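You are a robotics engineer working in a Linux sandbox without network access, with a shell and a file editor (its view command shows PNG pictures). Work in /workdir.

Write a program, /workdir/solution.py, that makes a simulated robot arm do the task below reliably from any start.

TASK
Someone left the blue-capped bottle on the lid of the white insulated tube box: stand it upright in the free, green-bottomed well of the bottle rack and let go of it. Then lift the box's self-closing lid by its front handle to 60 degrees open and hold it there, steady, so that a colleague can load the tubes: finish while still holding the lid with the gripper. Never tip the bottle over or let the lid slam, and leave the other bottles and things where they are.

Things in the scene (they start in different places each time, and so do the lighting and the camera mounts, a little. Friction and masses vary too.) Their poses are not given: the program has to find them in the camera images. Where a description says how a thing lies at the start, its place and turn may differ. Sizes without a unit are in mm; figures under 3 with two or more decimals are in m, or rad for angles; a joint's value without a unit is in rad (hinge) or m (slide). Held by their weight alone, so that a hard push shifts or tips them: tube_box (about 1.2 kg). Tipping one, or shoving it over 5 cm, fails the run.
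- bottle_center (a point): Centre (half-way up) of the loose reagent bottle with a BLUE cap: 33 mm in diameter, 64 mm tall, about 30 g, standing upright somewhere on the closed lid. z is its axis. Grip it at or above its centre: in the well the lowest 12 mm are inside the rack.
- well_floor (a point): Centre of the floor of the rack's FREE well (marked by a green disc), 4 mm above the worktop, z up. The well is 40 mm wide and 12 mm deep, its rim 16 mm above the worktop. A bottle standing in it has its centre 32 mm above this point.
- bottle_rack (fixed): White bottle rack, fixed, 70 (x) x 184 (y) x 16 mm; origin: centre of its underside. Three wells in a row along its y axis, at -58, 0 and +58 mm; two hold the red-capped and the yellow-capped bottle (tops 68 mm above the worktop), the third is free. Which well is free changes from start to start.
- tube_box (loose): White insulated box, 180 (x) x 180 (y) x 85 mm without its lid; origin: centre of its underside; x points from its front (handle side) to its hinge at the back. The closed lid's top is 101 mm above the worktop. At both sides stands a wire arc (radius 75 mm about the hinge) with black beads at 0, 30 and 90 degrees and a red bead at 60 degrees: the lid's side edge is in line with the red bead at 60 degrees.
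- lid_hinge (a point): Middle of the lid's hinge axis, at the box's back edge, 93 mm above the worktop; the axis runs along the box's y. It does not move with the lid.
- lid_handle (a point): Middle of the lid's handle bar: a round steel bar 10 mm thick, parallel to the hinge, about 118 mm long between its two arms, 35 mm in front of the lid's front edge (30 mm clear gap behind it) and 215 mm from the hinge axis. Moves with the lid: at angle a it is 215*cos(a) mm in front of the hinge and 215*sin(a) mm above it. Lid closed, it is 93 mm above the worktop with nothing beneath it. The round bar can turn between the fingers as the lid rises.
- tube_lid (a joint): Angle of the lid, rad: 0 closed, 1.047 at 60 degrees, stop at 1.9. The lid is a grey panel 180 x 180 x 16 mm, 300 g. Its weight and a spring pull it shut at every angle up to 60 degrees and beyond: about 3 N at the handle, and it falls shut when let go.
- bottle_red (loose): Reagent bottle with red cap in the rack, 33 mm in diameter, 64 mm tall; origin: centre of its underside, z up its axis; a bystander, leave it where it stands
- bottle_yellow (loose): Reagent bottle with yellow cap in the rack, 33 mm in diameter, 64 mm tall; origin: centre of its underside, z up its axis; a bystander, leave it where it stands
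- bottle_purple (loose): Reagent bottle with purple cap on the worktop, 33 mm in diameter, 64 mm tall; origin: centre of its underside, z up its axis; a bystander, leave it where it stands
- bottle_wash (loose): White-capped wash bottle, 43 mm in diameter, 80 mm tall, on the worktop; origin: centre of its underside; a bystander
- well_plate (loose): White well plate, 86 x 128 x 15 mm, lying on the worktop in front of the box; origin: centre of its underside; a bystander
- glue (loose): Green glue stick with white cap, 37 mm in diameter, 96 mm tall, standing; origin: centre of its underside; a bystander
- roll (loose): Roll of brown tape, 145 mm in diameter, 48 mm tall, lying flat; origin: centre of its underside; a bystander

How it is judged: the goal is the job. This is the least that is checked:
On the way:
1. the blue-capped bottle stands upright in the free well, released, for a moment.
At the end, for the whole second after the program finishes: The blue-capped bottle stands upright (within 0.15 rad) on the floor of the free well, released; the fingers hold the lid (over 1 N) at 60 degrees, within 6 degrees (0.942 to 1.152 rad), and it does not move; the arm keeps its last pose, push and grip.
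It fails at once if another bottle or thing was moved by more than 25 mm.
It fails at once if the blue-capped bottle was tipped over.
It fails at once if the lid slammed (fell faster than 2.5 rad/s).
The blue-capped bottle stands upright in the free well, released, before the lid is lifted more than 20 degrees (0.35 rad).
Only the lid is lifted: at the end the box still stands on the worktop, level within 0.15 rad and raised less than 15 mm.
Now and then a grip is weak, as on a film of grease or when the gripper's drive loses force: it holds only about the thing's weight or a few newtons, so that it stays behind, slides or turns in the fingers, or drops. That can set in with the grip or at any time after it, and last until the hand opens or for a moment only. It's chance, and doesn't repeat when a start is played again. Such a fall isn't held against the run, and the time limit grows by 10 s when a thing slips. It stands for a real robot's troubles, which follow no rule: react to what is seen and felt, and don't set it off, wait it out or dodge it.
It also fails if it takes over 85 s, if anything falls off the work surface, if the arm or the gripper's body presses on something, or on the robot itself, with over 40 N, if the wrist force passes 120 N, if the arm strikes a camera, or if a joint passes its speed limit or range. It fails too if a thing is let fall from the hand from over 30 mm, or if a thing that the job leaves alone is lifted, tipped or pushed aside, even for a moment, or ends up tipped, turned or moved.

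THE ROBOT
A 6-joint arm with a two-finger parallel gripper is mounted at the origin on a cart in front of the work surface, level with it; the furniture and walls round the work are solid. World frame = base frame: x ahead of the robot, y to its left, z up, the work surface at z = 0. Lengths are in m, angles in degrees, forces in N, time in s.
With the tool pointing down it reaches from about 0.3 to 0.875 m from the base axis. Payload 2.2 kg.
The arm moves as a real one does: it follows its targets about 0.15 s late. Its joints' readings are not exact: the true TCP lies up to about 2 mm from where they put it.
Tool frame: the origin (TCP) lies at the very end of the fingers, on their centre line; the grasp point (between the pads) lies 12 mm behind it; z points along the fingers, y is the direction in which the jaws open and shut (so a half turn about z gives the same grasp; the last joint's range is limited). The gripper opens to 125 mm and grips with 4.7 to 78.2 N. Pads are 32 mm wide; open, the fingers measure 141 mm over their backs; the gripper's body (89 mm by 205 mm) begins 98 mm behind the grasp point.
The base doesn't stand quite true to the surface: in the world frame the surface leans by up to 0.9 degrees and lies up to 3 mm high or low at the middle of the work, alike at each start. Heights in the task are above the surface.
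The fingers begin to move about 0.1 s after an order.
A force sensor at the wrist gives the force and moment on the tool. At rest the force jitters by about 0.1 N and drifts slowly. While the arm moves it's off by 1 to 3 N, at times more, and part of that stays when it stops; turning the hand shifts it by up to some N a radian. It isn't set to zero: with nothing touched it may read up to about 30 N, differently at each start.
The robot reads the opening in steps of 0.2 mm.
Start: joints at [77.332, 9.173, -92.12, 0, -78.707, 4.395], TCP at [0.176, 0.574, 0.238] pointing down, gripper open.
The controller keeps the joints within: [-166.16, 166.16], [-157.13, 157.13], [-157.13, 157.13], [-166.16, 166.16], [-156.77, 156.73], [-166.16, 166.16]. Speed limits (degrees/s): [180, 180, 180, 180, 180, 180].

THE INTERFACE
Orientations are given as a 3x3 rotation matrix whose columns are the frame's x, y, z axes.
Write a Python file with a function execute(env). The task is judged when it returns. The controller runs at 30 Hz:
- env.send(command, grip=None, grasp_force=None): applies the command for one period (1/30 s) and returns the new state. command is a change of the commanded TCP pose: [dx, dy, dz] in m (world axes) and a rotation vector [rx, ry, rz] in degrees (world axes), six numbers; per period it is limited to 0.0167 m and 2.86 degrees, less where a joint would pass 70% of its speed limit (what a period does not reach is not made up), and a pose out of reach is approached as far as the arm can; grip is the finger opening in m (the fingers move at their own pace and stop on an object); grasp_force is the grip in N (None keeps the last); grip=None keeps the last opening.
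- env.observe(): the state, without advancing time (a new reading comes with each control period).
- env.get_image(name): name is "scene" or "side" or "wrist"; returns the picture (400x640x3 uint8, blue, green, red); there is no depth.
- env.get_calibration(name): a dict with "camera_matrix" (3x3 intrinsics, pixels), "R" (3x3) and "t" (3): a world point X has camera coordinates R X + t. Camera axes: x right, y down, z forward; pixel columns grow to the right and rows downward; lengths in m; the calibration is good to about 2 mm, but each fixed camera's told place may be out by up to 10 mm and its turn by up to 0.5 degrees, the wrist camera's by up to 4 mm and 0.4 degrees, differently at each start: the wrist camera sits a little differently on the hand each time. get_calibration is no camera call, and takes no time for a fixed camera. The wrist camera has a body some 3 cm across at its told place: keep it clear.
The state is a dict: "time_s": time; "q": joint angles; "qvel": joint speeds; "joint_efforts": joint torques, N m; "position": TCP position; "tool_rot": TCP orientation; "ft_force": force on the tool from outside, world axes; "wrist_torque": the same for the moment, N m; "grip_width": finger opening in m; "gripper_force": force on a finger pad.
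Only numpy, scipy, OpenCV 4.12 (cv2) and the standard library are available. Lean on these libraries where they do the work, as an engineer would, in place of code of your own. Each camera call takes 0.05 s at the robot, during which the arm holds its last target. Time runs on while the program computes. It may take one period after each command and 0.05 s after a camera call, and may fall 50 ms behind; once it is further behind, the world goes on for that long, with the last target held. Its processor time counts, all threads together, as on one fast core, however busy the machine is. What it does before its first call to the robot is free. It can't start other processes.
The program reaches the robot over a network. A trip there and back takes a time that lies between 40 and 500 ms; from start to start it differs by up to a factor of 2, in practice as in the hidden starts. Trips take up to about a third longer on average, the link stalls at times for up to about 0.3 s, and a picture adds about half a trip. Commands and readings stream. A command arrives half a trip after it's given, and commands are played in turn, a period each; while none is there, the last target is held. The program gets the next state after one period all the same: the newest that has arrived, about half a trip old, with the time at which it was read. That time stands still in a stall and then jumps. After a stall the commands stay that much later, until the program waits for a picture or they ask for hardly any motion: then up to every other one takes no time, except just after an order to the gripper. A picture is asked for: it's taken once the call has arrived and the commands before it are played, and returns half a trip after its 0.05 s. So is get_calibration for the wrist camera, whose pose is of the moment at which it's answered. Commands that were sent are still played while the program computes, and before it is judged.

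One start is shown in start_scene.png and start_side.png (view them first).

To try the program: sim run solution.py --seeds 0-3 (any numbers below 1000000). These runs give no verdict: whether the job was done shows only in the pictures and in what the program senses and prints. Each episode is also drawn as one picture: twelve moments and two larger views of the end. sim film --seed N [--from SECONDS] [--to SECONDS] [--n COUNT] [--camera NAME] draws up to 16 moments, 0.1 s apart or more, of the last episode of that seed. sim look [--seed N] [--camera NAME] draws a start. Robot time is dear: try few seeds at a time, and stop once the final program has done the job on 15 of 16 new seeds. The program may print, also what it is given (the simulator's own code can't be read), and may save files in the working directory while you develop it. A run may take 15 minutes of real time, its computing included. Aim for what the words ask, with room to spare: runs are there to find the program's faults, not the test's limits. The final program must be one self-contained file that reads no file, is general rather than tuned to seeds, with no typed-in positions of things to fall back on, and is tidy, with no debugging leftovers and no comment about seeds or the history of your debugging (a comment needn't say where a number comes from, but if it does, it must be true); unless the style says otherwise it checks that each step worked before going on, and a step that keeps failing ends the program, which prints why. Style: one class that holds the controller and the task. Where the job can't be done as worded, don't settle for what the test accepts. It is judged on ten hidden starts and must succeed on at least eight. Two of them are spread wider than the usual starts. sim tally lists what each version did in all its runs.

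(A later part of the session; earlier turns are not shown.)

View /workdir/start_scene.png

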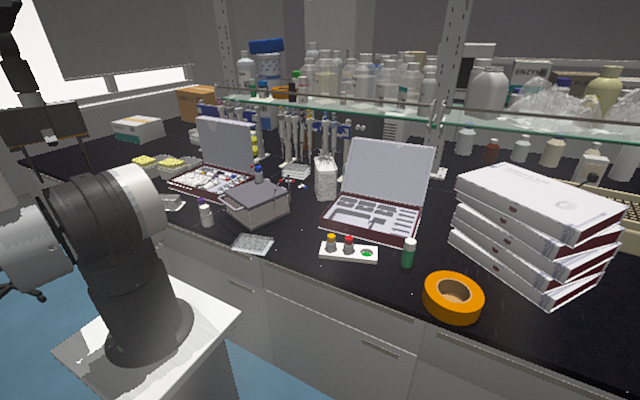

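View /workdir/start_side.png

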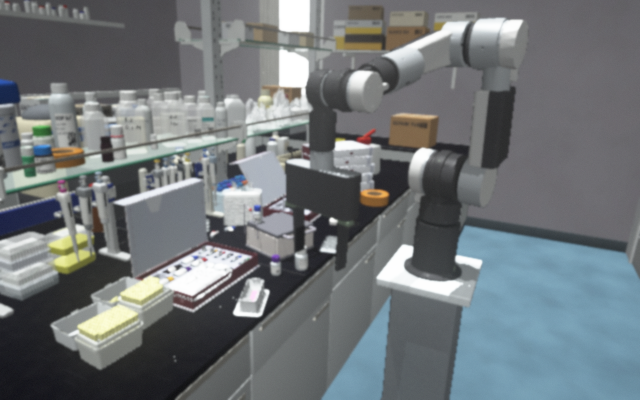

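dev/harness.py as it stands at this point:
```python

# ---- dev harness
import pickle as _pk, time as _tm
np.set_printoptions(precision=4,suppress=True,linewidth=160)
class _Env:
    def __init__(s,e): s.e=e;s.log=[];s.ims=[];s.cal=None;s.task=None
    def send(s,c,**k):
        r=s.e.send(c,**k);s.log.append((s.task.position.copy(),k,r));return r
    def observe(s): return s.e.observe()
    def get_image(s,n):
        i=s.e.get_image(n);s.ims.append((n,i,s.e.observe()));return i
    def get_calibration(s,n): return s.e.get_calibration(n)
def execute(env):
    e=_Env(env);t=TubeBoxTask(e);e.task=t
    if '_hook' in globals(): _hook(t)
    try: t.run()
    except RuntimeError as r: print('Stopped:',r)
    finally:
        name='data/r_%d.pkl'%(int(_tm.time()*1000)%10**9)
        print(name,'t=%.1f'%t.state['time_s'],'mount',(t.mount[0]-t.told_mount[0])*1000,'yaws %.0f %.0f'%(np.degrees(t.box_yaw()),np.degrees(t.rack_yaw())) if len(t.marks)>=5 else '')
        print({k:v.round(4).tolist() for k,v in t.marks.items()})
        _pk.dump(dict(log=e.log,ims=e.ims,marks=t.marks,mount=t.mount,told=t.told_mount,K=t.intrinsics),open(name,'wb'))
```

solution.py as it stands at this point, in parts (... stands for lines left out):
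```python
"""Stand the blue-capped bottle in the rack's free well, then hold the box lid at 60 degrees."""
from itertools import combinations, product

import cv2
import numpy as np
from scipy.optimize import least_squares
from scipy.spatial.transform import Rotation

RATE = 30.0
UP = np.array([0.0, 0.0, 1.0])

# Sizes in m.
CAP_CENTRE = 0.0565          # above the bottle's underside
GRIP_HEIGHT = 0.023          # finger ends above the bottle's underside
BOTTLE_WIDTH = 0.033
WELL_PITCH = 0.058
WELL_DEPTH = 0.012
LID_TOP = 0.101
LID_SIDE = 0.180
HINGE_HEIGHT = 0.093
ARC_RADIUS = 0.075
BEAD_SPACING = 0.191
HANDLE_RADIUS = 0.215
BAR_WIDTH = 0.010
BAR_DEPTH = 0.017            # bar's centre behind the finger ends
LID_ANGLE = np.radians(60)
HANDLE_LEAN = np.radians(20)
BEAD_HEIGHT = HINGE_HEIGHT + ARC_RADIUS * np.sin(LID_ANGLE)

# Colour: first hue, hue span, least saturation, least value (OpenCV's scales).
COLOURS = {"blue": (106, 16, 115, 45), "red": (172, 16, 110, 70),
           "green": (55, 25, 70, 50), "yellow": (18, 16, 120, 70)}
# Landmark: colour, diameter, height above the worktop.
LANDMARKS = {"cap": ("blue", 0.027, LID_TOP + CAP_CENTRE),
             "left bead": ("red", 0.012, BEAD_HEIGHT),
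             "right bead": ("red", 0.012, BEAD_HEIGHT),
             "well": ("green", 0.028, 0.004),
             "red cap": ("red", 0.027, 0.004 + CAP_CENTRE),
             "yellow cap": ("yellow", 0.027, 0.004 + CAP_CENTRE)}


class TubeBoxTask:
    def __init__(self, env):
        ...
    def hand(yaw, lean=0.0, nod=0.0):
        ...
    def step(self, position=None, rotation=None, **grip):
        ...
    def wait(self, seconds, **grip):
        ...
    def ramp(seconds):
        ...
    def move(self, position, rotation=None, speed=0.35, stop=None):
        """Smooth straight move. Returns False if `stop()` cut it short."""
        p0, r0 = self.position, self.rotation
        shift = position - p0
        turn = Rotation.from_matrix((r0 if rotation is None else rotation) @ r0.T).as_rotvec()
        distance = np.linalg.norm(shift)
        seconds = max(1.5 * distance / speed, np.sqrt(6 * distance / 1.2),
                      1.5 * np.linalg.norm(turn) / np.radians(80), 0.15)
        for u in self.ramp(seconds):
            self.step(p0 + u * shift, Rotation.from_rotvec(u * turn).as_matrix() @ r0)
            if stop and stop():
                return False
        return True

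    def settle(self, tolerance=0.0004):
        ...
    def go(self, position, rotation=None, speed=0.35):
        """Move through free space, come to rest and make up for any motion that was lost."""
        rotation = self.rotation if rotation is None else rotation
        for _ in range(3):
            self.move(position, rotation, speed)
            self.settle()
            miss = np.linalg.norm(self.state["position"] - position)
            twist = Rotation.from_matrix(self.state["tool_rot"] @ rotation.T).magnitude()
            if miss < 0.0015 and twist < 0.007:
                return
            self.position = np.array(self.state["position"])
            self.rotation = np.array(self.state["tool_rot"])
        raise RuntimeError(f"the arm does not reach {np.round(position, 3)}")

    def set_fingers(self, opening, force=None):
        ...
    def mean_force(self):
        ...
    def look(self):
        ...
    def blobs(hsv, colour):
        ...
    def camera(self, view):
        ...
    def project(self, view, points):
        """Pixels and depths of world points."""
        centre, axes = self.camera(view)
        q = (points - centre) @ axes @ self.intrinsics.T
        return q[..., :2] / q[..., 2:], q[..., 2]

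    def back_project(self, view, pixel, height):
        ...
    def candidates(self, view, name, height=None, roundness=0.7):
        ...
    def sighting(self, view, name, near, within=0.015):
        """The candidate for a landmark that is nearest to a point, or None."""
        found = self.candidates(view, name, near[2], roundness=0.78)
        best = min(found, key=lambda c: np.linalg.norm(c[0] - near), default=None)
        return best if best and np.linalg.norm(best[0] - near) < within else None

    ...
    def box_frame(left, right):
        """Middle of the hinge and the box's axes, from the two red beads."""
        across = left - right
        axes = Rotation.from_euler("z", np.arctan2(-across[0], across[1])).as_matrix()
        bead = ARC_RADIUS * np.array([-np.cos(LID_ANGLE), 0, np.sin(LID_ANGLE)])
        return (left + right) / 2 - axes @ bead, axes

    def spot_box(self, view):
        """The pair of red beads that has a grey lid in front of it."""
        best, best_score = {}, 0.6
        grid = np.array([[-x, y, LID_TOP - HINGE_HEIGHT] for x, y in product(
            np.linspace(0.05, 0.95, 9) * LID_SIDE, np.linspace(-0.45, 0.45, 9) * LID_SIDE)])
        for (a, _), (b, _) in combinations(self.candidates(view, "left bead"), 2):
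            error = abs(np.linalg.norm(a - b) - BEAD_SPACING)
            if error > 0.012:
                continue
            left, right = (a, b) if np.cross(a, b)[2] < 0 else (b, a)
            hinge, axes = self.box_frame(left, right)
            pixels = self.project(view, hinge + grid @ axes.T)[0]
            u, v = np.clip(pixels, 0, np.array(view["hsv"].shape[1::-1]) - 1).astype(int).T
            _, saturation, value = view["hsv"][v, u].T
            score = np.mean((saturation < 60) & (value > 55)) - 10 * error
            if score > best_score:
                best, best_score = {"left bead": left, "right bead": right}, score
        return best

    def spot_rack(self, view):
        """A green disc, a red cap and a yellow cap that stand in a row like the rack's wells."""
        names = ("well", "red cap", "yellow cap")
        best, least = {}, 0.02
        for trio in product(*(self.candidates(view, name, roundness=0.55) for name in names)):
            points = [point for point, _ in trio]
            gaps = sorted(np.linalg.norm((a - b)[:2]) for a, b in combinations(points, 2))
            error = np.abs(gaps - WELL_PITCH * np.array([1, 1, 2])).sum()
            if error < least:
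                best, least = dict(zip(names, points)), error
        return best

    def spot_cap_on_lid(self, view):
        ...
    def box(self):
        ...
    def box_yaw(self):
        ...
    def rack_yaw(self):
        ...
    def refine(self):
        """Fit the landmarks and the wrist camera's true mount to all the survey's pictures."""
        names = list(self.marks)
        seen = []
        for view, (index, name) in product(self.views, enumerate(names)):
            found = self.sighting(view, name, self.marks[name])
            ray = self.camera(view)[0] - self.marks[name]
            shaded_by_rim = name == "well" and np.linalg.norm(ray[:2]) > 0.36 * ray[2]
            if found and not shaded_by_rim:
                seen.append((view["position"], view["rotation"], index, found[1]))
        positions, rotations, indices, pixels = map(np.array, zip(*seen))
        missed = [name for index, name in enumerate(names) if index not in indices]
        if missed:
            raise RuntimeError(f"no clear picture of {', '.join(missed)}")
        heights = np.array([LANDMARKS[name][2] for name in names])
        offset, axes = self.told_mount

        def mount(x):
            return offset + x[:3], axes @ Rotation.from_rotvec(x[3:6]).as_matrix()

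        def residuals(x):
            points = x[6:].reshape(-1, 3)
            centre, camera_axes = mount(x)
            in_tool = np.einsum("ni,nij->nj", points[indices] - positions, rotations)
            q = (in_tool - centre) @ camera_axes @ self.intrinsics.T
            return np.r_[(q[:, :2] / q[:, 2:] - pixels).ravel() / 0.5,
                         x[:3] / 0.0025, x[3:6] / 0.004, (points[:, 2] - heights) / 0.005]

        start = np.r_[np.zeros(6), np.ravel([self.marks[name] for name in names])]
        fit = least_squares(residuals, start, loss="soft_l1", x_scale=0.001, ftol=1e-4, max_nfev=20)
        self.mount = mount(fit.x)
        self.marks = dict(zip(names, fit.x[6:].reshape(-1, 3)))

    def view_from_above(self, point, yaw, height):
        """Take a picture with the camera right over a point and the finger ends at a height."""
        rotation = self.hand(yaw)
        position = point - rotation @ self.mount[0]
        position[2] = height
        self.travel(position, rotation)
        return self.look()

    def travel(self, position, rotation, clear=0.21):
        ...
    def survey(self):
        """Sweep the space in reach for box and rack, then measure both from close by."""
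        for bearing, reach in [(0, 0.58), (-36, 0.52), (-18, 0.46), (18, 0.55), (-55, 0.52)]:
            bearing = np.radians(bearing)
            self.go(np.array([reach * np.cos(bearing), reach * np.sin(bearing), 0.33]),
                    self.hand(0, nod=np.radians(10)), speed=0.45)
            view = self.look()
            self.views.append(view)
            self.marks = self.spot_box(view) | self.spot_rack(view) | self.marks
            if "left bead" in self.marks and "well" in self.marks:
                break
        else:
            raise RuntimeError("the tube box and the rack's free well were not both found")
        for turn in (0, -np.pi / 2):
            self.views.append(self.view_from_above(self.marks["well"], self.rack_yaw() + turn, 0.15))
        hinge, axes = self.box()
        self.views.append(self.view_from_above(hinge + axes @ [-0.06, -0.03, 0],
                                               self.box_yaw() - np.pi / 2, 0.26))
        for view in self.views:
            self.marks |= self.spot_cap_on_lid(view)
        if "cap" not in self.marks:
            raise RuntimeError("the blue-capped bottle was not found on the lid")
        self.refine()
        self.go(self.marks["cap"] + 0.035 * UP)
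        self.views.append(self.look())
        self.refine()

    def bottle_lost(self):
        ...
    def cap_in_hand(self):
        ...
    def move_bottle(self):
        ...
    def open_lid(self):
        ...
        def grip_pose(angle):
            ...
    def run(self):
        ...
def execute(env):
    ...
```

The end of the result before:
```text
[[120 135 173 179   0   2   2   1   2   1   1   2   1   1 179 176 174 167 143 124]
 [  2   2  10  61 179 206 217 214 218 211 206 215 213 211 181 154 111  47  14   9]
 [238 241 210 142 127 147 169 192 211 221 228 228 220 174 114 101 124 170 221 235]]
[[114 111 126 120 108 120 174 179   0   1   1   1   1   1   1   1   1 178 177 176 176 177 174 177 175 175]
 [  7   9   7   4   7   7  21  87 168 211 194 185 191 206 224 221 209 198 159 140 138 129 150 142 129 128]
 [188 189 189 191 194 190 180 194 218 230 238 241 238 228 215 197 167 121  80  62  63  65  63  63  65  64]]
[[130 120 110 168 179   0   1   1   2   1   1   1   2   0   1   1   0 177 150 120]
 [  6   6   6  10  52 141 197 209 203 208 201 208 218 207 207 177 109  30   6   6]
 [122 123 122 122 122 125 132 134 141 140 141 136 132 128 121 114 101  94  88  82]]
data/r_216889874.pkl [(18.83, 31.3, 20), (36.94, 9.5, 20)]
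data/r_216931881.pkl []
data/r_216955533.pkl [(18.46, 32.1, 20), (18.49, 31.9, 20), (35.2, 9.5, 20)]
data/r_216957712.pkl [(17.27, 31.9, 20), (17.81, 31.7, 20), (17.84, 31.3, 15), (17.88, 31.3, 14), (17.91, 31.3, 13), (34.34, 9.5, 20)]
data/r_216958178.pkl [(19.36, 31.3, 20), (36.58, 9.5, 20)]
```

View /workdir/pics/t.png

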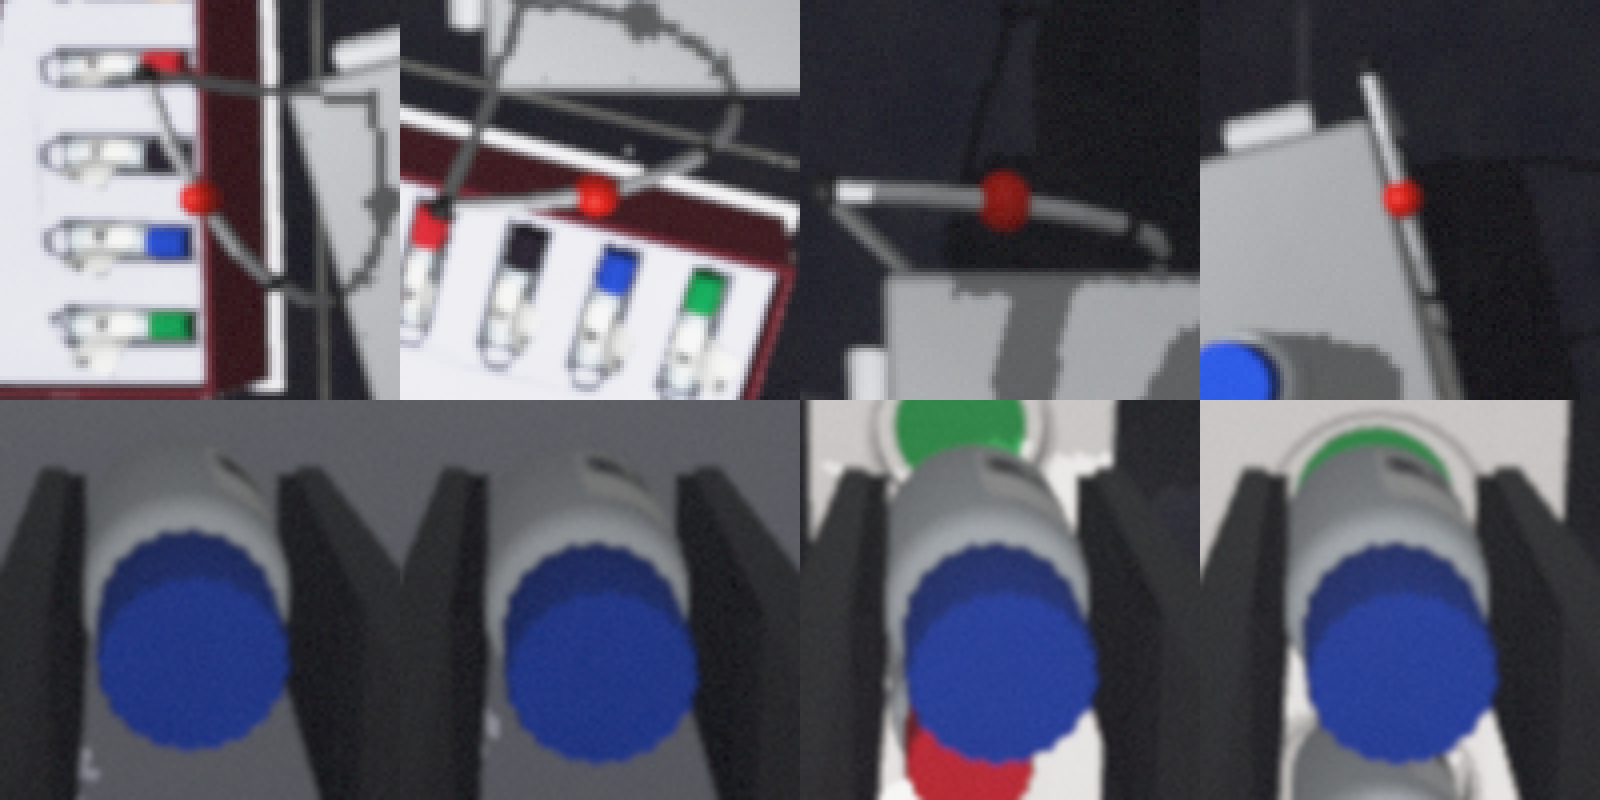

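```bash
cd /workdir; cp solution.py dev/v1.py; cat > solution.py <<'E'
"""Stand the blue-capped bottle in the rack's free well, then hold the box lid at 60 degrees.

The wrist camera finds six coloured landmarks: the three bottle caps, the well's green disc and
the box's two red beads. One fit over all pictures gives their places and the camera's true mount.
Each step is then checked by sight, finger width or force, and is tried again if it failed.
"""
from collections import namedtuple
from itertools import combinations, product

import cv2
import numpy as np
from scipy.optimize import least_squares
from scipy.spatial.transform import Rotation

RATE = 30.0
UP = np.array([0.0, 0.0, 1.0])
QUARTER = np.pi / 2

# The robot (m, rad, N). An attitude is (yaw, lean, nod): see TubeBoxTask.axes.
START_POSITION = (0.176, 0.574, 0.238)
START_ATTITUDE = (np.radians(77.332 - 4.395), 0.0, 0.0)
WRIST_TO_TCP = 0.393
LEAST_WRIST_REACH = 0.28
GRIP_FORCE = 20.0
BOTTLE_OPENING = 0.058
BAR_OPENING = 0.028
TRAVEL_HEIGHT = 0.22         # a carried bottle clears the box's wire arcs

# The things.
CAP_CENTRE = 0.0565          # above the bottle's underside
GRIP_HEIGHT = 0.023          # finger ends above the bottle's underside
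WELL_PITCH = 0.058
WELL_FLOOR = 0.004
WELL_DEPTH = 0.012
LID_TOP = 0.101
LID_SIDE = 0.180
HINGE_HEIGHT = 0.093
ARC_RADIUS = 0.075
BEAD_SPACING = 0.191
HANDLE_RADIUS = 0.215
BAR_WIDTH = 0.010
BAR_DEPTH = 0.017            # bar's centre behind the finger ends
LID_ANGLE = np.radians(60)
HANDLE_LEAN = np.radians(20)  # the open lid then rests on the front finger
BEAD_HEIGHT = HINGE_HEIGHT + ARC_RADIUS * np.sin(LID_ANGLE)

# Colour: first hue, hue span and (least saturation, least value) from lenient to strict.
COLOURS = {"blue": (106, 16, [(115, 40)]),
           "red": (172, 16, [(100, 60), (160, 85), (175, 130)]),
           "green": (55, 25, [(60, 45), (110, 45)]),
           "yellow": (18, 16, [(120, 70)])}
# Landmark: colour, diameter, height above the worktop.
LANDMARKS = {"cap": ("blue", 0.027, LID_TOP + CAP_CENTRE),
             "left bead": ("red", 0.012, BEAD_HEIGHT),
             "right bead": ("red", 0.012, BEAD_HEIGHT),
             "well": ("green", 0.028, WELL_FLOOR),
             "red cap": ("red", 0.027, WELL_FLOOR + CAP_CENTRE),
             "yellow cap": ("yellow", 0.027, WELL_FLOOR + CAP_CENTRE)}
ROUND = 0.78                 # least roundness of a landmark in full view

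View = namedtuple("View", "position rotation hsv blobs")
Blob = namedtuple("Blob", "pixel size roundness narrow_way")


class TubeBoxTask:
    def __init__(self, env):
        self.env = env
        self.state = env.observe()
        self.fresh = True                              # the last period brought a new reading
        self.position = np.array(START_POSITION)       # commanded pose
        self.attitude = np.array(START_ATTITUDE)
        self.intrinsics = self.told_mount = self.mount = None
        self.views = []
        self.marks = {}
        self.cap_scale = None                          # held cap's size in pixels times its depth

    # ------------------------------------------------------------------ motion

    @staticmethod
    def axes(attitude):
        """Tool axes. At rest the tool points down with its camera side towards `yaw`;
        `lean` swings the fingers to the left of that direction and `nod` towards it."""
        yaw, lean, nod = attitude
        return Rotation.from_euler("ZXY", [yaw, np.pi + lean, nod]).as_matrix()

    def step(self, position=None, attitude=None, **grip):
        """One control period."""
        command = np.zeros(6)
        if position is not None:
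            command[:3] = position - self.position
            self.position = np.array(position)
        if attitude is not None:
            turn = self.axes(attitude) @ self.axes(self.attitude).T
            command[3:] = Rotation.from_matrix(turn).as_rotvec(degrees=True)
            self.attitude = np.array(attitude)
        before = self.state["time_s"]
        self.state = self.env.send(command, **grip)
        self.fresh = self.state["time_s"] > before

    def readings(self, seconds):
        """Hold the pose and yield each new reading."""
        for _ in range(round(seconds * RATE)):
            self.step()
            if self.fresh:
                yield self.state

    def mean_force(self):
        forces = [state["ft_force"] for state in self.readings(0.17)]
        return np.mean(forces or [self.state["ft_force"]], axis=0)

    @staticmethod
    def ramp(seconds):
        u = np.linspace(0, 1, int(np.ceil(seconds * RATE)) + 1)[1:]
        return u * u * (3 - 2 * u)

    def move(self, position, attitude=None, speed=0.38, stop=None):
        """Smooth straight move. Returns False if `stop()` cut it short."""
        p0, a0 = self.position, self.attitude
        shift = position - p0
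        turn = np.zeros(3) if attitude is None else attitude - a0
        distance = np.linalg.norm(shift)
        seconds = max(1.5 * distance / speed, np.sqrt(6 * distance / 1.2),
                      1.5 * np.linalg.norm(turn) / np.radians(80), 0.15)
        for u in self.ramp(seconds):
            self.step(p0 + u * shift, a0 + u * turn)
            if stop and stop():
                return False
        return True

    def pose_error(self):
        """Distance and angle between the measured and the commanded pose."""
        twist = Rotation.from_matrix(self.state["tool_rot"] @ self.axes(self.attitude).T)
        return np.linalg.norm(self.state["position"] - self.position), twist.magnitude()

    def settle(self):
        """Wait until the arm is at rest: on its target, or for a good while off it."""
        track = []
        for state in self.readings(2.0):
            track.append(state["position"])
            if len(track) < 6 or np.linalg.norm(track[-1] - track[-4]) > 0.0004:
                continue
            miss, twist = self.pose_error()
            if np.abs(state["qvel"]).max() < 2 and (miss < 0.002 and twist < 0.007 or len(track) > 30):
                return

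    def go(self, position, attitude=None, speed=0.38):
        """Move through free space, come to rest and make up for any motion that was lost."""
        attitude = self.attitude if attitude is None else attitude
        for _ in range(3):
            self.move(position, attitude, speed)
            self.settle()
            miss, twist = self.pose_error()
            if miss < 0.003 and twist < 0.01:
                return
            self.position = np.array(self.state["position"])
            upright = Rotation.from_matrix(self.state["tool_rot"] * [1, -1, -1])
            self.attitude = upright.as_euler("ZXY") * [1, 1, -1]
        raise RuntimeError(f"the arm does not reach {np.round(position, 3)}")

    def travel(self, position, attitude, clear=TRAVEL_HEIGHT):
        """Go to a pose, keeping above the things on the worktop on the way."""
        if self.position[2] < min(clear, position[2]) - 0.001:
            self.move(np.r_[self.position[:2], min(clear, position[2])])
        if position[2] < clear:
            if self.position[2] < clear - 0.001:
                self.move(np.r_[self.position[:2], clear])
            self.move(np.r_[position[:2], clear], attitude)
        self.go(position, attitude)

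    def approach(self, position, speed):
        """Move in between things; on a bump go back and return False."""
        start, zero = self.position, self.state["ft_force"]

        def bumped():
            return np.linalg.norm(self.state["ft_force"] - zero) > 7

        if self.move(position, speed=speed, stop=bumped):
            self.settle()
            if not bumped():
                return True
        print("The hand met something on its way in.")
        self.go(start)
        return False

    def lower_until_touch(self, height):
        """Feel down for a support expected with the TCP at `height`, and stop pressing on it."""
        zero, speed, hits = self.mean_force(), 0.0, 0
        while self.position[2] > height - 0.006 and hits < 2:
            speed = min(speed + 0.002, 0.014 if self.position[2] > height + 0.003 else 0.006)
            self.step(self.position - self.fresh * speed / RATE * UP)
            hits = hits + 1 if (self.state["ft_force"] - zero)[2] > 2.0 else 0
        if hits:
            self.move(np.r_[self.position[:2], self.state["position"][2] + 0.0003])

    def set_fingers(self, opening):
        """Order an opening and wait until the fingers are there or have closed on something."""
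        closing = opening < self.state["grip_width"]
        self.step(grip=opening, grasp_force=GRIP_FORCE)
        pressed = 0
        for state in self.readings(1.5):
            pressed += closing and state["gripper_force"] > 1
            if pressed > 4 or abs(state["grip_width"] - opening) < 0.0015:
                return

    # ------------------------------------------------------------------ vision

    def look(self):
        """A wrist picture, taken at rest, with the tool's pose and the coloured blobs in it."""
        hsv = cv2.cvtColor(self.env.get_image("wrist"), cv2.COLOR_BGR2HSV)
        self.state = self.env.observe()
        position, rotation = np.array(self.state["position"]), np.array(self.state["tool_rot"])
        if self.mount is None:
            told = self.env.get_calibration("wrist")
            self.intrinsics = np.array(told["camera_matrix"])
            axes = np.array(told["R"]).T
            self.told_mount = (rotation.T @ (-axes @ told["t"] - position), rotation.T @ axes)
            self.mount = self.told_mount
        return View(position, rotation, hsv, {colour: self.blobs(hsv, colour) for colour in COLOURS})

    def look_down_on(self, point, yaw, height):
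        """Take a picture with the camera right over a point and the finger ends at a height."""
        attitude = np.array([yaw, 0, 0])
        position = point - self.axes(attitude) @ self.mount[0]
        self.travel(np.r_[position[:2], height], attitude, clear=min(height, TRAVEL_HEIGHT))
        return self.look()

    @staticmethod
    def blobs(hsv, colour):
        """Patches of a colour. The stricter levels part a patch from a dull one that it touches."""
        hue, span, levels = COLOURS[colour]
        found = []
        for saturation, value in levels:
            mask = cv2.inRange(hsv, (hue, saturation, value), (hue + span, 255, 255))
            if hue + span >= 180:
                mask |= cv2.inRange(hsv, (0, saturation, value), (hue + span - 180, 255, 255))
            for contour in cv2.findContours(mask, cv2.RETR_EXTERNAL, cv2.CHAIN_APPROX_NONE)[0]:
                if len(contour) < 16:
                    continue
                x, y, w, _ = cv2.boundingRect(contour)
                m = cv2.moments(contour)
                if m["m00"] < 20 or min(x, y) == 0 or x + w == mask.shape[1]:
                    continue
                pixel = np.array([m["m10"], m["m01"]]) / m["m00"]
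                if any(b.roundness > ROUND and np.linalg.norm(b.pixel - pixel) < b.size / 2 for b in found):
                    continue
                radius = np.sqrt(m["m00"] / np.pi)
                long_way = np.arctan2(2 * m["mu11"], m["mu20"] - m["mu02"]) / 2
                found.append(Blob(pixel, 2 * radius + 1, radius / cv2.minEnclosingCircle(contour)[1],
                                  np.array([-np.sin(long_way), np.cos(long_way)])))
        return found

    def camera(self, view):
        offset, axes = self.mount
        return view.position + view.rotation @ offset, view.rotation @ axes

    def project(self, view, points):
        """Pixels and depths of world points."""
        centre, axes = self.camera(view)
        q = (points - centre) @ axes @ self.intrinsics.T
        return q[..., :2] / q[..., 2:], q[..., 2]

    def ray(self, view, pixel):
        """The camera's centre and the direction of a pixel, scaled to a depth of one."""
        centre, axes = self.camera(view)
        return centre, axes @ np.linalg.solve(self.intrinsics, [*pixel, 1.0])

    def back_project(self, view, pixel, height):
        centre, ray = self.ray(view, pixel)
        return centre + ray * (height - centre[2]) / ray[2]

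    def sample(self, view, points):
        """Hue, saturation and value where world points appear."""
        last = np.array(view.hsv.shape[1::-1]) - 1
        u, v = np.clip(self.project(view, points)[0], 0, last).round().astype(int).T
        return view.hsv[v, u].T.astype(float)

    def true_size(self, view, blob, point):
        return blob.size * self.project(view, point)[1] / self.intrinsics[0, 0]

    def candidates(self, view, name, height=None, roundness=0.7):
        """(point, blob) of each blob that has a landmark's colour and size."""
        colour, diameter, usual_height = LANDMARKS[name]
        found = []
        for blob in view.blobs[colour]:
            point = self.back_project(view, blob.pixel, usual_height if height is None else height)
            if 0.7 < self.true_size(view, blob, point) / diameter < 1.35 and blob.roundness > roundness:
                found.append((point, blob))
        return found

    def sighting(self, view, name, near, within=0.015, roundness=ROUND):
        """The candidate for a landmark that is nearest to a point, or None."""
        found = self.candidates(view, name, near[2], roundness)
        best = min(found, key=lambda c: np.linalg.norm(c[0] - near), default=None)
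        return best if best and np.linalg.norm(best[0] - near) < within else None

    # ------------------------------------------------------------------ the scene

    @staticmethod
    def box_frame(left, right):
        """Middle of the hinge and the box's axes, from the two red beads."""
        across = left - right
        axes = Rotation.from_euler("z", np.arctan2(-across[0], across[1])).as_matrix()
        bead = ARC_RADIUS * np.array([-np.cos(LID_ANGLE), 0, np.sin(LID_ANGLE)])
        return (left + right) / 2 - axes @ bead, axes

    def box(self):
        return self.box_frame(self.marks["left bead"], self.marks["right bead"])

    def on_lid(self, ahead, left=0.0):
        """The point of the closed lid's top that lies `ahead` of the hinge."""
        hinge, axes = self.box()
        return hinge + axes @ [-ahead, left, LID_TOP - HINGE_HEIGHT]

    def box_yaw(self):
        axes = self.box()[1]
        return np.arctan2(axes[1, 0], axes[0, 0])

    def rack_yaw(self):
        row = max((self.marks[name] - self.marks["well"] for name in ("red cap", "yellow cap")),
                  key=np.linalg.norm)
        return np.arctan(-row[0] / row[1])

    def spot_box(self, view):
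        """The pair of red beads that has a grey lid in front of it."""
        best, best_score = {}, 0.6
        grid = np.array([[-x, y, LID_TOP - HINGE_HEIGHT] for x, y in product(
            np.linspace(0.05, 0.95, 9) * LID_SIDE, np.linspace(-0.45, 0.45, 9) * LID_SIDE)])
        for (a, _), (b, _) in combinations(self.candidates(view, "left bead"), 2):
            error = abs(np.linalg.norm(a - b) - BEAD_SPACING)
            if error > 0.010:
                continue
            left, right = (a, b) if np.cross(a, b)[2] < 0 else (b, a)
            hinge, axes = self.box_frame(left, right)
            _, saturation, value = self.sample(view, hinge + grid @ axes.T)
            score = np.mean((saturation < 60) & (value > 55)) - 10 * error
            if score > best_score:
                best, best_score = {"left bead": left, "right bead": right}, score
        return best

    def spot_rack(self, view):
        """A green disc, a red cap and a yellow cap that stand in a row like the rack's wells."""
        names = ("well", "red cap", "yellow cap")
        best, least = {}, 0.02
        for trio in product(*(self.candidates(view, name, roundness=0.55) for name in names)):
            points = [point for point, _ in trio]
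            gaps = sorted(np.linalg.norm((a - b)[:2]) for a, b in combinations(points, 2))
            error = np.abs(gaps - WELL_PITCH * np.array([1, 1, 2])).sum()
            if error < least:
                best, least = dict(zip(names, points)), error
        return best

    def spot_cap(self, view):
        """A blue cap over the lid."""
        for point, _ in self.candidates(view, "cap"):
            offset = (point - self.on_lid(LID_SIDE / 2)) @ self.box()[1]
            if np.abs(offset[:2]).max() < LID_SIDE / 2:
                return {"cap": point}
        return {}

    def look_at_box(self):
        """Look down on the box from a few places, until both beads show."""
        for ahead, left in [(0.06, -0.03), (0.10, 0.0), (0.03, -0.01)]:
            view = self.look_down_on(self.on_lid(ahead, left), self.box_yaw() - QUARTER, 0.26)
            beads = self.spot_box(view)
            if beads:
                return view, beads
        raise RuntimeError("the box's two red beads do not show from above")

    def refine(self):
        """Fit the landmarks and the wrist camera's true mount to all the survey's pictures."""
        names = list(self.marks)
        seen = []
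        for view, (index, name) in product(self.views, enumerate(names)):
            found = self.sighting(view, name, self.marks[name])
            sight = self.camera(view)[0] - self.marks[name]
            behind_rim = name == "well" and np.linalg.norm(sight[:2]) > 0.36 * sight[2]
            if found and not behind_rim:
                seen.append((view.position, view.rotation, index, found[1].pixel))
        positions, rotations, indices, pixels = map(np.array, zip(*seen))
        if "well" not in [names[index] for index in indices]:
            raise RuntimeError("the free well's disc does not show in full")
        start = np.array([self.marks[name] for name in names])
        heights = np.array([LANDMARKS[name][2] for name in names])
        offset, axes = self.told_mount

        def mount(x):
            return offset + x[:3], axes @ Rotation.from_rotvec(x[3:6]).as_matrix()

        def residuals(x):
            points = x[6:].reshape(-1, 3)
            centre, camera_axes = mount(x)
            in_tool = np.einsum("ni,nij->nj", points[indices] - positions, rotations)
            q = (in_tool - centre) @ camera_axes @ self.intrinsics.T
            return np.r_[(q[:, :2] / q[:, 2:] - pixels).ravel() / 0.5, x[:3] / 0.0025, x[3:6] / 0.004,
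                         (points[:, 2] - heights) / 0.005, (points - start).ravel() / 0.05]

        fit = least_squares(residuals, np.r_[np.zeros(6), start.ravel()], loss="soft_l1",
                            x_scale=0.001, ftol=1e-4, max_nfev=20)
        self.mount = mount(fit.x)
        self.marks = dict(zip(names, fit.x[6:].reshape(-1, 3)))

    def survey(self):
        """Sweep the space in reach for box and rack, then measure both from close by."""
        for bearing, reach in [(0, 0.58), (-36, 0.52), (-18, 0.46), (12, 0.58), (-55, 0.52)]:
            bearing = np.radians(bearing)
            self.go(np.array([reach * np.cos(bearing), reach * np.sin(bearing), 0.33]),
                    np.radians([0, 0, 10]), speed=0.45)
            self.views.append(self.look())
            self.marks = self.spot_box(self.views[-1]) | self.spot_rack(self.views[-1]) | self.marks
            if "left bead" in self.marks and "well" in self.marks:
                break
        else:
            raise RuntimeError("the tube box and the rack's free well were not both found")
        for turn in (0, -QUARTER):
            self.views.append(self.look_down_on(self.marks["well"], self.rack_yaw() + turn, 0.15))
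            self.marks |= self.spot_rack(self.views[-1])
        view, beads = self.look_at_box()
        self.views.append(view)
        self.marks |= beads
        for view in self.views:
            self.marks |= self.spot_cap(view)
        if "cap" not in self.marks:
            raise RuntimeError("the blue-capped bottle was not found on the lid")
        self.refine()
        self.go(self.marks["cap"] + 0.035 * UP)
        self.views.append(self.look())
        self.refine()

    def hand_room(self, position, attitude):
        """How far the open hand stays above box and rack; -inf if the arm would fold too tightly."""
        tool = self.axes(attitude)
        if np.linalg.norm((position - WRIST_TO_TCP * tool[:, 2])[:2]) < LEAST_WRIST_REACH:
            return -np.inf
        finger = BOTTLE_OPENING / 2 + 0.008
        outline = [*product((-0.016, 0, 0.016), (-finger, finger), np.linspace(-0.11, 0, 12)),
                   *product(np.linspace(-0.045, 0.045, 7), np.linspace(-0.103, 0.103, 15), [-0.11])]
        points = position + np.array(outline) @ tool.T
        hinge, axes = self.box()
        x, y, _ = ((points - hinge) @ axes).T
        tops = np.full(len(points), -np.inf)
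        tops[(x > -HANDLE_RADIUS - 0.008) & (x < 0.01) & (abs(y) < LID_SIDE / 2 + 0.004)] = LID_TOP
        arcs = (x > -ARC_RADIUS - 0.008) & (x < 0.01) & (abs(abs(y) - BEAD_SPACING / 2) < 0.01)
        tops[arcs] = HINGE_HEIGHT + ARC_RADIUS
        for name in ("red cap", "yellow cap"):
            tops[np.linalg.norm((points - self.marks[name])[:, :2], axis=1) < 0.021] = self.marks[name][2] + 0.008
        return np.min(points[:, 2] - tops)

    # ------------------------------------------------------------------ the bottle

    def bottle_gone(self):
        return self.state["grip_width"] < 0.018

    def held_cap(self):
        """The held cap's centre in the tool frame, or None; its size tells how far it has slid."""
        view = self.look()
        usual = view.position + (CAP_CENTRE - GRIP_HEIGHT) * UP
        found = self.sighting(view, "cap", usual, within=0.025, roundness=0.7)
        if found is None or self.bottle_gone():
            return None
        point, blob = found
        if self.cap_scale is None:
            self.cap_scale = blob.size * self.project(view, point)[1]
        centre, ray = self.ray(view, blob.pixel)
        by_size = centre + ray * self.cap_scale / blob.size
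        if abs(by_size[2] - point[2]) > 0.004:
            point = by_size
        return (point - view.position) @ view.rotation

    def over(self, spot, held):
        """Where the TCP is when the held bottle stands on a spot."""
        return spot + CAP_CENTRE * UP - self.axes(self.attitude) @ held

    def let_go(self):
        """Open the fingers and draw them back."""
        self.set_fingers(BOTTLE_OPENING)
        self.go(self.position - 0.07 * self.axes(self.attitude)[:, 2], speed=0.2)

    def pick_up(self, cap):
        """Grip the standing bottle and lift it a little. Returns the held cap, or None."""
        position = cap + (GRIP_HEIGHT - CAP_CENTRE) * UP
        attitudes = [np.array([self.box_yaw() - QUARTER + turn, 0, 0]) for turn in np.radians([0, 45, 90, 135])]
        attitude = next((a for a in attitudes if self.hand_room(position, a) > 0), attitudes[0])
        self.step(grip=BOTTLE_OPENING)
        if np.linalg.norm(self.position - cap) > 0.04 or np.abs(self.attitude - attitude).max() > 0.05:
            self.travel(cap + 0.03 * UP, attitude)
        else:
            self.set_fingers(BOTTLE_OPENING)
        if not self.approach(position, 0.12):
            return None
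        self.set_fingers(0.0)
        self.cap_scale = None
        gripped = self.held_cap()
        if gripped is not None:
            self.go(position + 0.012 * UP, speed=0.06)
            held = self.held_cap()
            firm = self.state["gripper_force"] > 0.4 * GRIP_FORCE
            if held is not None and firm and np.linalg.norm(held - gripped) < 0.003:
                return held
            self.lower_until_touch(position[2] + 0.004)
        print("The grip on the bottle did not hold.")
        self.let_go()
        return None

    def carry(self, spot, yaw, held):
        """Bring the bottle over a spot and look at it again. Returns the held cap, or None."""
        attitude = np.array([yaw, 0, 0])
        hover = spot + (CAP_CENTRE + 0.035) * UP - self.axes(attitude) @ held
        height = TRAVEL_HEIGHT + max(held[2] + CAP_CENTRE - GRIP_HEIGHT, 0)
        for position, turned, speed in [(np.r_[self.position[:2], height], None, 0.2),
                                        (np.r_[hover[:2], height], attitude, 0.33),
                                        (hover, None, 0.25)]:
            if not self.move(position, turned, speed, stop=self.bottle_gone):
                return None
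        self.go(hover)
        return self.held_cap()

    def set_down(self, spot, held):
        """Lower the bottle onto a spot. True if it got all the way down."""
        target = self.over(spot, held)
        if not self.approach(target + (WELL_DEPTH + 0.004) * UP, 0.08):
            return False
        self.lower_until_touch(target[2])
        held = self.held_cap()
        return held is None or self.state["position"][2] - self.over(spot, held)[2] < 0.007

    def put_in_well(self, held):
        """Carry the bottle to the well, or to the lid for a new grip if it will not go in."""
        for spot, yaw in [(self.marks["well"], self.rack_yaw()), (self.on_lid(0.12), self.box_yaw())]:
            held = self.carry(spot, yaw - QUARTER, held)
            if held is None:
                print("The bottle slipped out of the fingers.")
                self.set_fingers(BOTTLE_OPENING)
                return
            if self.set_down(spot, held):
                self.let_go()
                return
            print("The bottle did not go all the way down.")
        raise RuntimeError("the bottle can be set down neither in the well nor on the lid")

    def stands_in_well(self):
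        return self.sighting(self.look(), "cap", self.marks["well"] + CAP_CENTRE * UP, within=0.007) is not None

    def was_there_before(self, point):
        """Whether the survey saw something blue at a point, other than the bottle's cap."""
        for view in self.views:
            pixel, cap = self.project(view, np.array([point, self.marks["cap"]]))[0]
            for blob in view.blobs["blue"]:
                if np.linalg.norm(blob.pixel - pixel) < blob.size / 2 < np.linalg.norm(blob.pixel - cap):
                    return True
        return False

    def triangulate_cap(self, first, second):
        """The place of the bottle's cap from two pictures, or None."""
        for a, b in product(first.blobs["blue"], second.blobs["blue"]):
            (c1, r1), (c2, r2) = self.ray(first, a.pixel), self.ray(second, b.pixel)
            d1, d2 = np.linalg.lstsq(np.c_[r1, -r2], c2 - c1, rcond=None)[0]
            point = (c1 + d1 * r1 + c2 + d2 * r2) / 2
            sizes = self.true_size(first, a, point), self.true_size(second, b, point)
            if (np.linalg.norm(c1 + d1 * r1 - point) < 0.002 and 0 < point[2] < 0.18
                    and 0.019 < min(sizes) and max(sizes) < 0.036 and not self.was_there_before(point)):
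                return point
        return None

    def lying_direction(self, view, cap, blob):
        """From a lying bottle's underside to its cap: the body's two edges show on one side only."""
        along = self.back_project(view, blob.pixel + blob.narrow_way, cap[2]) - cap
        along /= np.linalg.norm(along)
        across = np.cross(UP, along)

        def edge_contrast(direction):
            line = cap - np.outer(np.linspace(0.02, 0.05, 16), direction)
            inside = self.sample(view, line)[2]
            return min(np.abs(self.sample(view, line + side * across)[2] - inside).mean()
                       for side in (-0.022, 0.022))

        return max((along, -along), key=edge_contrast)

    def find_bottle(self):
        """Search for the bottle at rest. Returns its cap's centre and, if it lies, its direction."""
        here, well, lid = self.position, self.marks["well"], self.on_lid(LID_SIDE / 2)
        yaw = np.clip(self.attitude[0], -2.0, 1.0)
        for spot in (here, here, (well + lid) / 2, well, lid, well + (well - lid) / 2):
            first = self.look_down_on(spot + [-0.045, 0, 0], yaw, 0.27)
            if not first.blobs["blue"]:
                continue
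            cap = self.triangulate_cap(first, self.look_down_on(spot + [0.045, 0, 0], yaw, 0.27))
            if cap is None:
                continue
            view = self.look_down_on(cap, yaw, 0.2)
            found = self.sighting(view, "cap", cap, within=0.005, roundness=0.5)
            if found:
                cap, blob = found
                return cap, None if blob.roundness > 0.88 else self.lying_direction(view, cap, blob)
        raise RuntimeError("the blue-capped bottle is not to be found")

    def stand_up(self, cap, direction):
        """Grip the lying bottle from its cap's side, turn it upright and stand it on the lid."""
        print("The bottle lies on its side.")
        grip_height, grip_depth = 0.030, 0.008
        middle = cap - (CAP_CENTRE - grip_height) * direction
        side = 1.0 if direction[:2] @ cap[:2] > 0 else -1.0       # keeps the camera away from the base
        yaw = np.arctan2(side * direction[1], side * direction[0])
        for slant in np.radians([30, 15]):
            attitude = np.array([yaw, 0, -side * slant])
            fingers = self.axes(attitude)[:, 2]
            position = middle + grip_depth * fingers
            if self.hand_room(position, attitude) > -0.004:
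                break
        else:
            raise RuntimeError("the fallen bottle lies too close to other things to be gripped")
        self.travel(position + 0.05 * UP, attitude)
        if not self.approach(position + 0.008 * UP, 0.08):
            return
        self.lower_until_touch(position[2] + 0.002)
        self.move(self.position + 0.001 * UP)
        self.set_fingers(0.0)

        # The hand lies low over the lid's front right corner, clear of the wire arc.
        attitude = np.array([side * QUARTER + min(self.box_yaw(), 0), 0, side * (QUARTER - slant)])
        target = self.on_lid(0.135, -0.04) + grip_height * UP + grip_depth * self.axes(attitude)[:, 2]
        for position, turned in [(np.r_[self.position[:2], TRAVEL_HEIGHT], None),
                                 (np.r_[target[:2], TRAVEL_HEIGHT], attitude)]:
            if not self.move(position, turned, speed=0.25, stop=self.bottle_gone):
                print("The bottle slipped out of the fingers.")
                self.set_fingers(BOTTLE_OPENING)
                return
        self.go(target + 0.02 * UP, speed=0.2)
        self.lower_until_touch(target[2] - 0.002)
        self.let_go()

    def rack_bottle(self):
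        cap, direction = self.marks["cap"], None
        for _ in range(6):
            if direction is not None:
                self.stand_up(cap, direction)
            else:
                held = self.pick_up(cap)
                if held is not None:
                    self.put_in_well(held)
                    if self.stands_in_well():
                        return
                else:
                    found = self.sighting(self.look(), "cap", cap, within=0.008)
                    if found:
                        cap = found[0]
                        continue
            cap, direction = self.find_bottle()
            if direction is None and np.linalg.norm(cap - self.marks["well"] - CAP_CENTRE * UP) < 0.008:
                return
        raise RuntimeError("the bottle could not be stood in the well")

    # ------------------------------------------------------------------ the lid

    def bar_gone(self):
        return self.state["grip_width"] < 0.6 * BAR_WIDTH

    def handle_pose(self, angle):
        """Position and attitude of the hand on the handle with the lid at an angle."""
        hinge, axes = self.box()
        attitude = np.array([self.box_yaw() - QUARTER, HANDLE_LEAN, 0])
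        bar = hinge + HANDLE_RADIUS * axes @ [-np.cos(angle), 0, np.sin(angle)]
        return bar + BAR_DEPTH * self.axes(attitude)[:, 2], attitude

    def swing_lid(self, start, end, stop):
        """Lead the handle along its arc until `stop()`; returns the angle that was reached."""
        for u in self.ramp(0.5 + 3.5 * abs(end - start)):
            angle = start + u * (end - start)
            self.step(*self.handle_pose(angle))
            if stop():
                return angle
        return end

    def lid_angle(self):
        """The angle at which the bar lies midway between the pads, with the box where it is now."""
        hinge, axes = self.box()
        bead = self.sighting(self.look(), "right bead", self.marks["right bead"], 0.03, roundness=0.6)
        if bead:
            hinge = hinge + bead[0] - self.marks["right bead"]
        normal = axes @ [np.cos(HANDLE_LEAN), 0, np.sin(HANDLE_LEAN)]
        return np.arccos((hinge - self.state["position"]) @ normal / HANDLE_RADIUS) - HANDLE_LEAN

    def lift_lid(self):
        """One try at gripping the handle and lifting it. True if the lid is held at its angle."""
        position, attitude = self.handle_pose(0)
        self.step(grip=BAR_OPENING)
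        self.travel(position - 0.06 * self.axes(attitude)[:, 2], attitude, clear=0.13)
        if not self.approach(position, 0.08):
            return False
        zero = self.mean_force()
        self.set_fingers(0.0)
        if abs(self.state["grip_width"] - BAR_WIDTH) < 0.003:
            angle = self.swing_lid(0, LID_ANGLE, lambda: (
                self.bar_gone() or np.linalg.norm(self.state["ft_force"] - zero) > 16))
            self.settle()
            if angle == LID_ANGLE:
                measured = self.lid_angle()
                widths = [state["grip_width"] for state in self.readings(0.8)]
                loaded = np.linalg.norm(self.mean_force() - zero) > 1
                if (loaded and not self.bar_gone() and np.ptp(widths) < 0.001
                        and abs(measured - LID_ANGLE) < np.radians(3)):
                    print(f"Holding the lid at {np.degrees(measured):.1f} degrees.")
                    return True
            if not self.bar_gone():
                self.swing_lid(angle, 0, self.bar_gone)
                self.settle()
        print("The handle is not between the fingers." if self.bar_gone() else "The lid was not held as it should be.")
        self.set_fingers(BAR_OPENING)
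        self.move(self.position - 0.05 * self.axes(attitude)[:, 2], speed=0.15)
        return False

    def hold_lid_open(self):
        for _ in range(4):
            if self.lift_lid():
                return
            beads = self.look_at_box()[1]
            view = self.look()
            for name, point in beads.items():
                self.marks[name] = self.back_project(view, self.project(view, point)[0], self.marks[name][2])
        raise RuntimeError("the lid could not be lifted and held")

    def run(self):
        self.survey()
        self.rack_bottle()
        print("The bottle stands in the well.")
        self.hold_lid_open()


def execute(env):
    try:
        TubeBoxTask(env).run()
    except RuntimeError as reason:
        print(f"Stopped: {reason}.")
E
python3 - <<'E'
s=open('/workdir/solution.py').read()
s=s.replace('''            beads = self.look_at_box()[1]
            view = self.look()
''','''            view, beads = self.look_at_box()
''')
open('/workdir/solution.py','w').write(s)
h=open('/workdir/dev/harness.py').read()
h=h.replace("    if '_hook'","""    def wrap(n):
        f=getattr(t,n)
        def g(*a,**k):
            r=f(*a,**k);print('  [%.1f]'%t.state['time_s'],n,r if n!='lower_until_touch' else round((t.state['position'][2]-a[0])*1000,1));return r
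        setattr(t,n,g)
    for n in ('held_cap','lower_until_touch','find_bottle','triangulate_cap'): wrap(n)
    if '_hook'""")
h=h.replace("        name='data","""        try:
            v=t.look();b=t.sighting(v,'right bead',t.marks['right bead'],.03,.6);print('  bead shift',(b[0]-t.marks['right bead'])*1000,'width',t.state['grip_width'],t.state['gripper_force'])
        except Exception as x: print(x)
        name='data""")
h=h.replace("        print({k:v.round(4).tolist() for k,v in t.marks.items()})\n","")
open('/workdir/dev/harness.py','w').write(h)
E
cat > dev/off.py <<'E'
import sys,pickle,glob,time;sys.path.insert(0,'.')
from solution import *
np.set_printoptions(precision=4,suppress=True,linewidth=160)
class E:
    def observe(s): return s.s
    def get_image(s,n): return s.i
def load(f):
    d=pickle.load(open(f,'rb'));e=E();e.s=d['log'][0][2];t=TubeBoxTask(e);t.intrinsics=d['K'];t.told_mount=d['told'];t.mount=d['mount'];t.marks=d['marks']
    V=[]
    for n,e.i,e.s in d['ims']: V.append(t.look())
    return d,t,V
if __name__=='__main__':
  for f in sorted(glob.glob('data/r_*')):
    t0=time.process_time();d,t,V=load(f);print(f,(time.process_time()-t0)/len(V))
    for k,v in enumerate(V[:10]):
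        print(k,len(t.spot_box(v)),len(t.spot_rack(v)),[(n,round(s[1].size,1),round(s[1].roundness,2)) for n in t.marks for s in [t.sighting(v,n,t.marks[n] if k<6 or n!='cap' else v.position+.0335*UP)] if s])
E
python3 dev/off.py | sed 's/np.float64//g'
```

```text
data/r_216889874.pkl 0.008194602214285711
0 2 0 [('left bead', (11.6), (0.87)), ('right bead', (10.6), (0.88)), ('cap', (22.5), (0.95))]
1 0 3 [('well', (18.6), (0.93)), ('red cap', (18.0), (0.94)), ('yellow cap', (17.9), (0.94)), ('right bead', (11.0), (0.82)), ('cap', (29.4), (0.8))]
2 0 3 [('well', (29.2), (0.96)), ('red cap', (30.5), (0.95)), ('yellow cap', (34.6), (0.87))]
3 0 3 [('well', (30.5), (0.95)), ('red cap', (29.2), (0.96)), ('yellow cap', (30.5), (0.9))]
4 2 0 [('left bead', (13.2), (0.9)), ('right bead', (15.1), (0.89)), ('cap', (29.0), (0.96))]
5 0 0 [('right bead', (17.2), (0.89)), ('cap', (36.8), (0.93))]
6 0 0 [('right bead', (24.1), (0.91)), ('cap', (52.8), (0.92))]
7 0 0 [('right bead', (22.1), (0.9)), ('cap', (52.9), (0.93))]
8 0 0 [('cap', (52.2), (0.93))]
9 0 0 [('cap', (52.0), (0.93))]
data/r_216931881.pkl 0.008506805500000011
0 2 0 [('left bead', (8.6), (0.85)), ('right bead', (10.2), (0.88)), ('cap', (23.1), (0.93))]
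1 0 3 [('right bead', (8.3), (0.81)), ('well', (18.4), (0.94)), ('red cap', (18.2), (0.9)), ('yellow cap', (19.1), (0.83))]
2 2 3 [('left bead', (7.3), (0.84)), ('right bead', (11.0), (0.86)), ('well', (18.6), (0.93)), ('red cap', (17.8), (0.93)), ('yellow cap', (17.5), (0.94)), ('cap', (26.9), (0.83))]
3 0 3 [('well', (30.0), (0.95)), ('red cap', (31.6), (0.94)), ('yellow cap', (34.4), (0.86))]
4 0 3 [('well', (30.0), (0.96)), ('red cap', (29.5), (0.94)), ('yellow cap', (29.9), (0.87))]
5 2 0 [('left bead', (11.2), (0.8)), ('right bead', (14.6), (0.88)), ('cap', (29.0), (0.96))]
data/r_216955533.pkl 0.008046443642857146
0 2 0 [('left bead', (11.6), (0.84)), ('right bead', (10.6), (0.87)), ('cap', (23.0), (0.92))]
1 0 3 [('well', (18.4), (0.96)), ('red cap', (18.1), (0.93)), ('yellow cap', (17.9), (0.96)), ('right bead', (10.7), (0.83))]
2 0 3 [('well', (29.8), (0.96)), ('red cap', (31.5), (0.94)), ('yellow cap', (31.3), (0.95))]
3 0 3 [('well', (30.3), (0.96)), ('red cap', (29.4), (0.95)), ('yellow cap', (33.6), (0.91))]
4 2 0 [('left bead', (12.7), (0.89)), ('right bead', (15.6), (0.87)), ('cap', (27.9), (0.96))]
5 0 0 [('right bead', (18.8), (0.88)), ('cap', (36.0), (0.94))]
6 0 0 [('right bead', (26.6), (0.89)), ('cap', (51.1), (0.93))]
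7 2 0 [('right bead', (24.5), (0.89)), ('cap', (51.1), (0.93))]
8 0 3 [('well', (26.9), (0.8)), ('yellow cap', (36.0), (0.96)), ('cap', (50.6), (0.93))]
9 0 0 [('yellow cap', (47.0), (0.96)), ('cap', (50.6), (0.93))]
data/r_216957712.pkl 0.008036019071428575
0 2 0 [('well', (17.9), (0.91)), ('left bead', (11.3), (0.87)), ('right bead', (11.1), (0.86)), ('cap', (22.5), (0.94))]
1 0 3 [('well', (18.4), (0.96)), ('red cap', (17.5), (0.94)), ('yellow cap', (17.7), (0.95))]
2 0 3 [('well', (29.6), (0.96)), ('red cap', (30.4), (0.95)), ('yellow cap', (33.1), (0.87))]
3 0 3 [('well', (29.7), (0.96)), ('red cap', (28.2), (0.96)), ('yellow cap', (29.2), (0.89))]
4 2 0 [('left bead', (12.8), (0.87)), ('right bead', (15.3), (0.86)), ('cap', (28.5), (0.95))]
5 0 0 [('right bead', (17.6), (0.89)), ('cap', (35.9), (0.93))]
6 0 0 [('right bead', (24.5), (0.91)), ('cap', (51.4), (0.93))]
7 0 0 [('right bead', (22.6), (0.91)), ('cap', (51.5), (0.93))]
8 0 0 [('well', (28.0), (0.84)), ('cap', (50.7), (0.93))]
9 0 0 [('cap', (51.0), (0.93))]
data/r_216958178.pkl 0.007790297500000011
0 2 0 [('well', (15.9), (0.85)), ('yellow cap', (21.3), (0.83)), ('left bead', (11.6), (0.85)), ('right bead', (10.7), (0.83)), ('cap', (22.7), (0.95))]
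1 0 3 [('well', (18.8), (0.95)), ('red cap', (18.8), (0.9)), ('yellow cap', (18.1), (0.95)), ('right bead', (10.9), (0.85))]
2 0 3 [('well', (30.7), (0.96)), ('red cap', (32.0), (0.95)), ('yellow cap', (32.2), (0.95))]
3 0 3 [('well', (30.5), (0.96)), ('red cap', (34.0), (0.91)), ('yellow cap', (29.8), (0.95))]
4 2 0 [('left bead', (13.3), (0.89)), ('right bead', (15.8), (0.87)), ('cap', (29.7), (0.93))]
5 2 0 [('left bead', (14.5), (0.81)), ('right bead', (20.1), (0.88)), ('cap', (36.7), (0.94))]
6 0 0 [('right bead', (28.2), (0.84)), ('cap', (52.4), (0.94))]
7 0 0 [('right bead', (25.1), (0.85)), ('cap', (52.3), (0.93))]
8 0 3 [('well', (27.7), (0.81)), ('red cap', (36.4), (0.96)), ('cap', (52.0), (0.94))]
9 0 0 [('red cap', (48.2), (0.96)), ('cap', (52.2), (0.93))]
```

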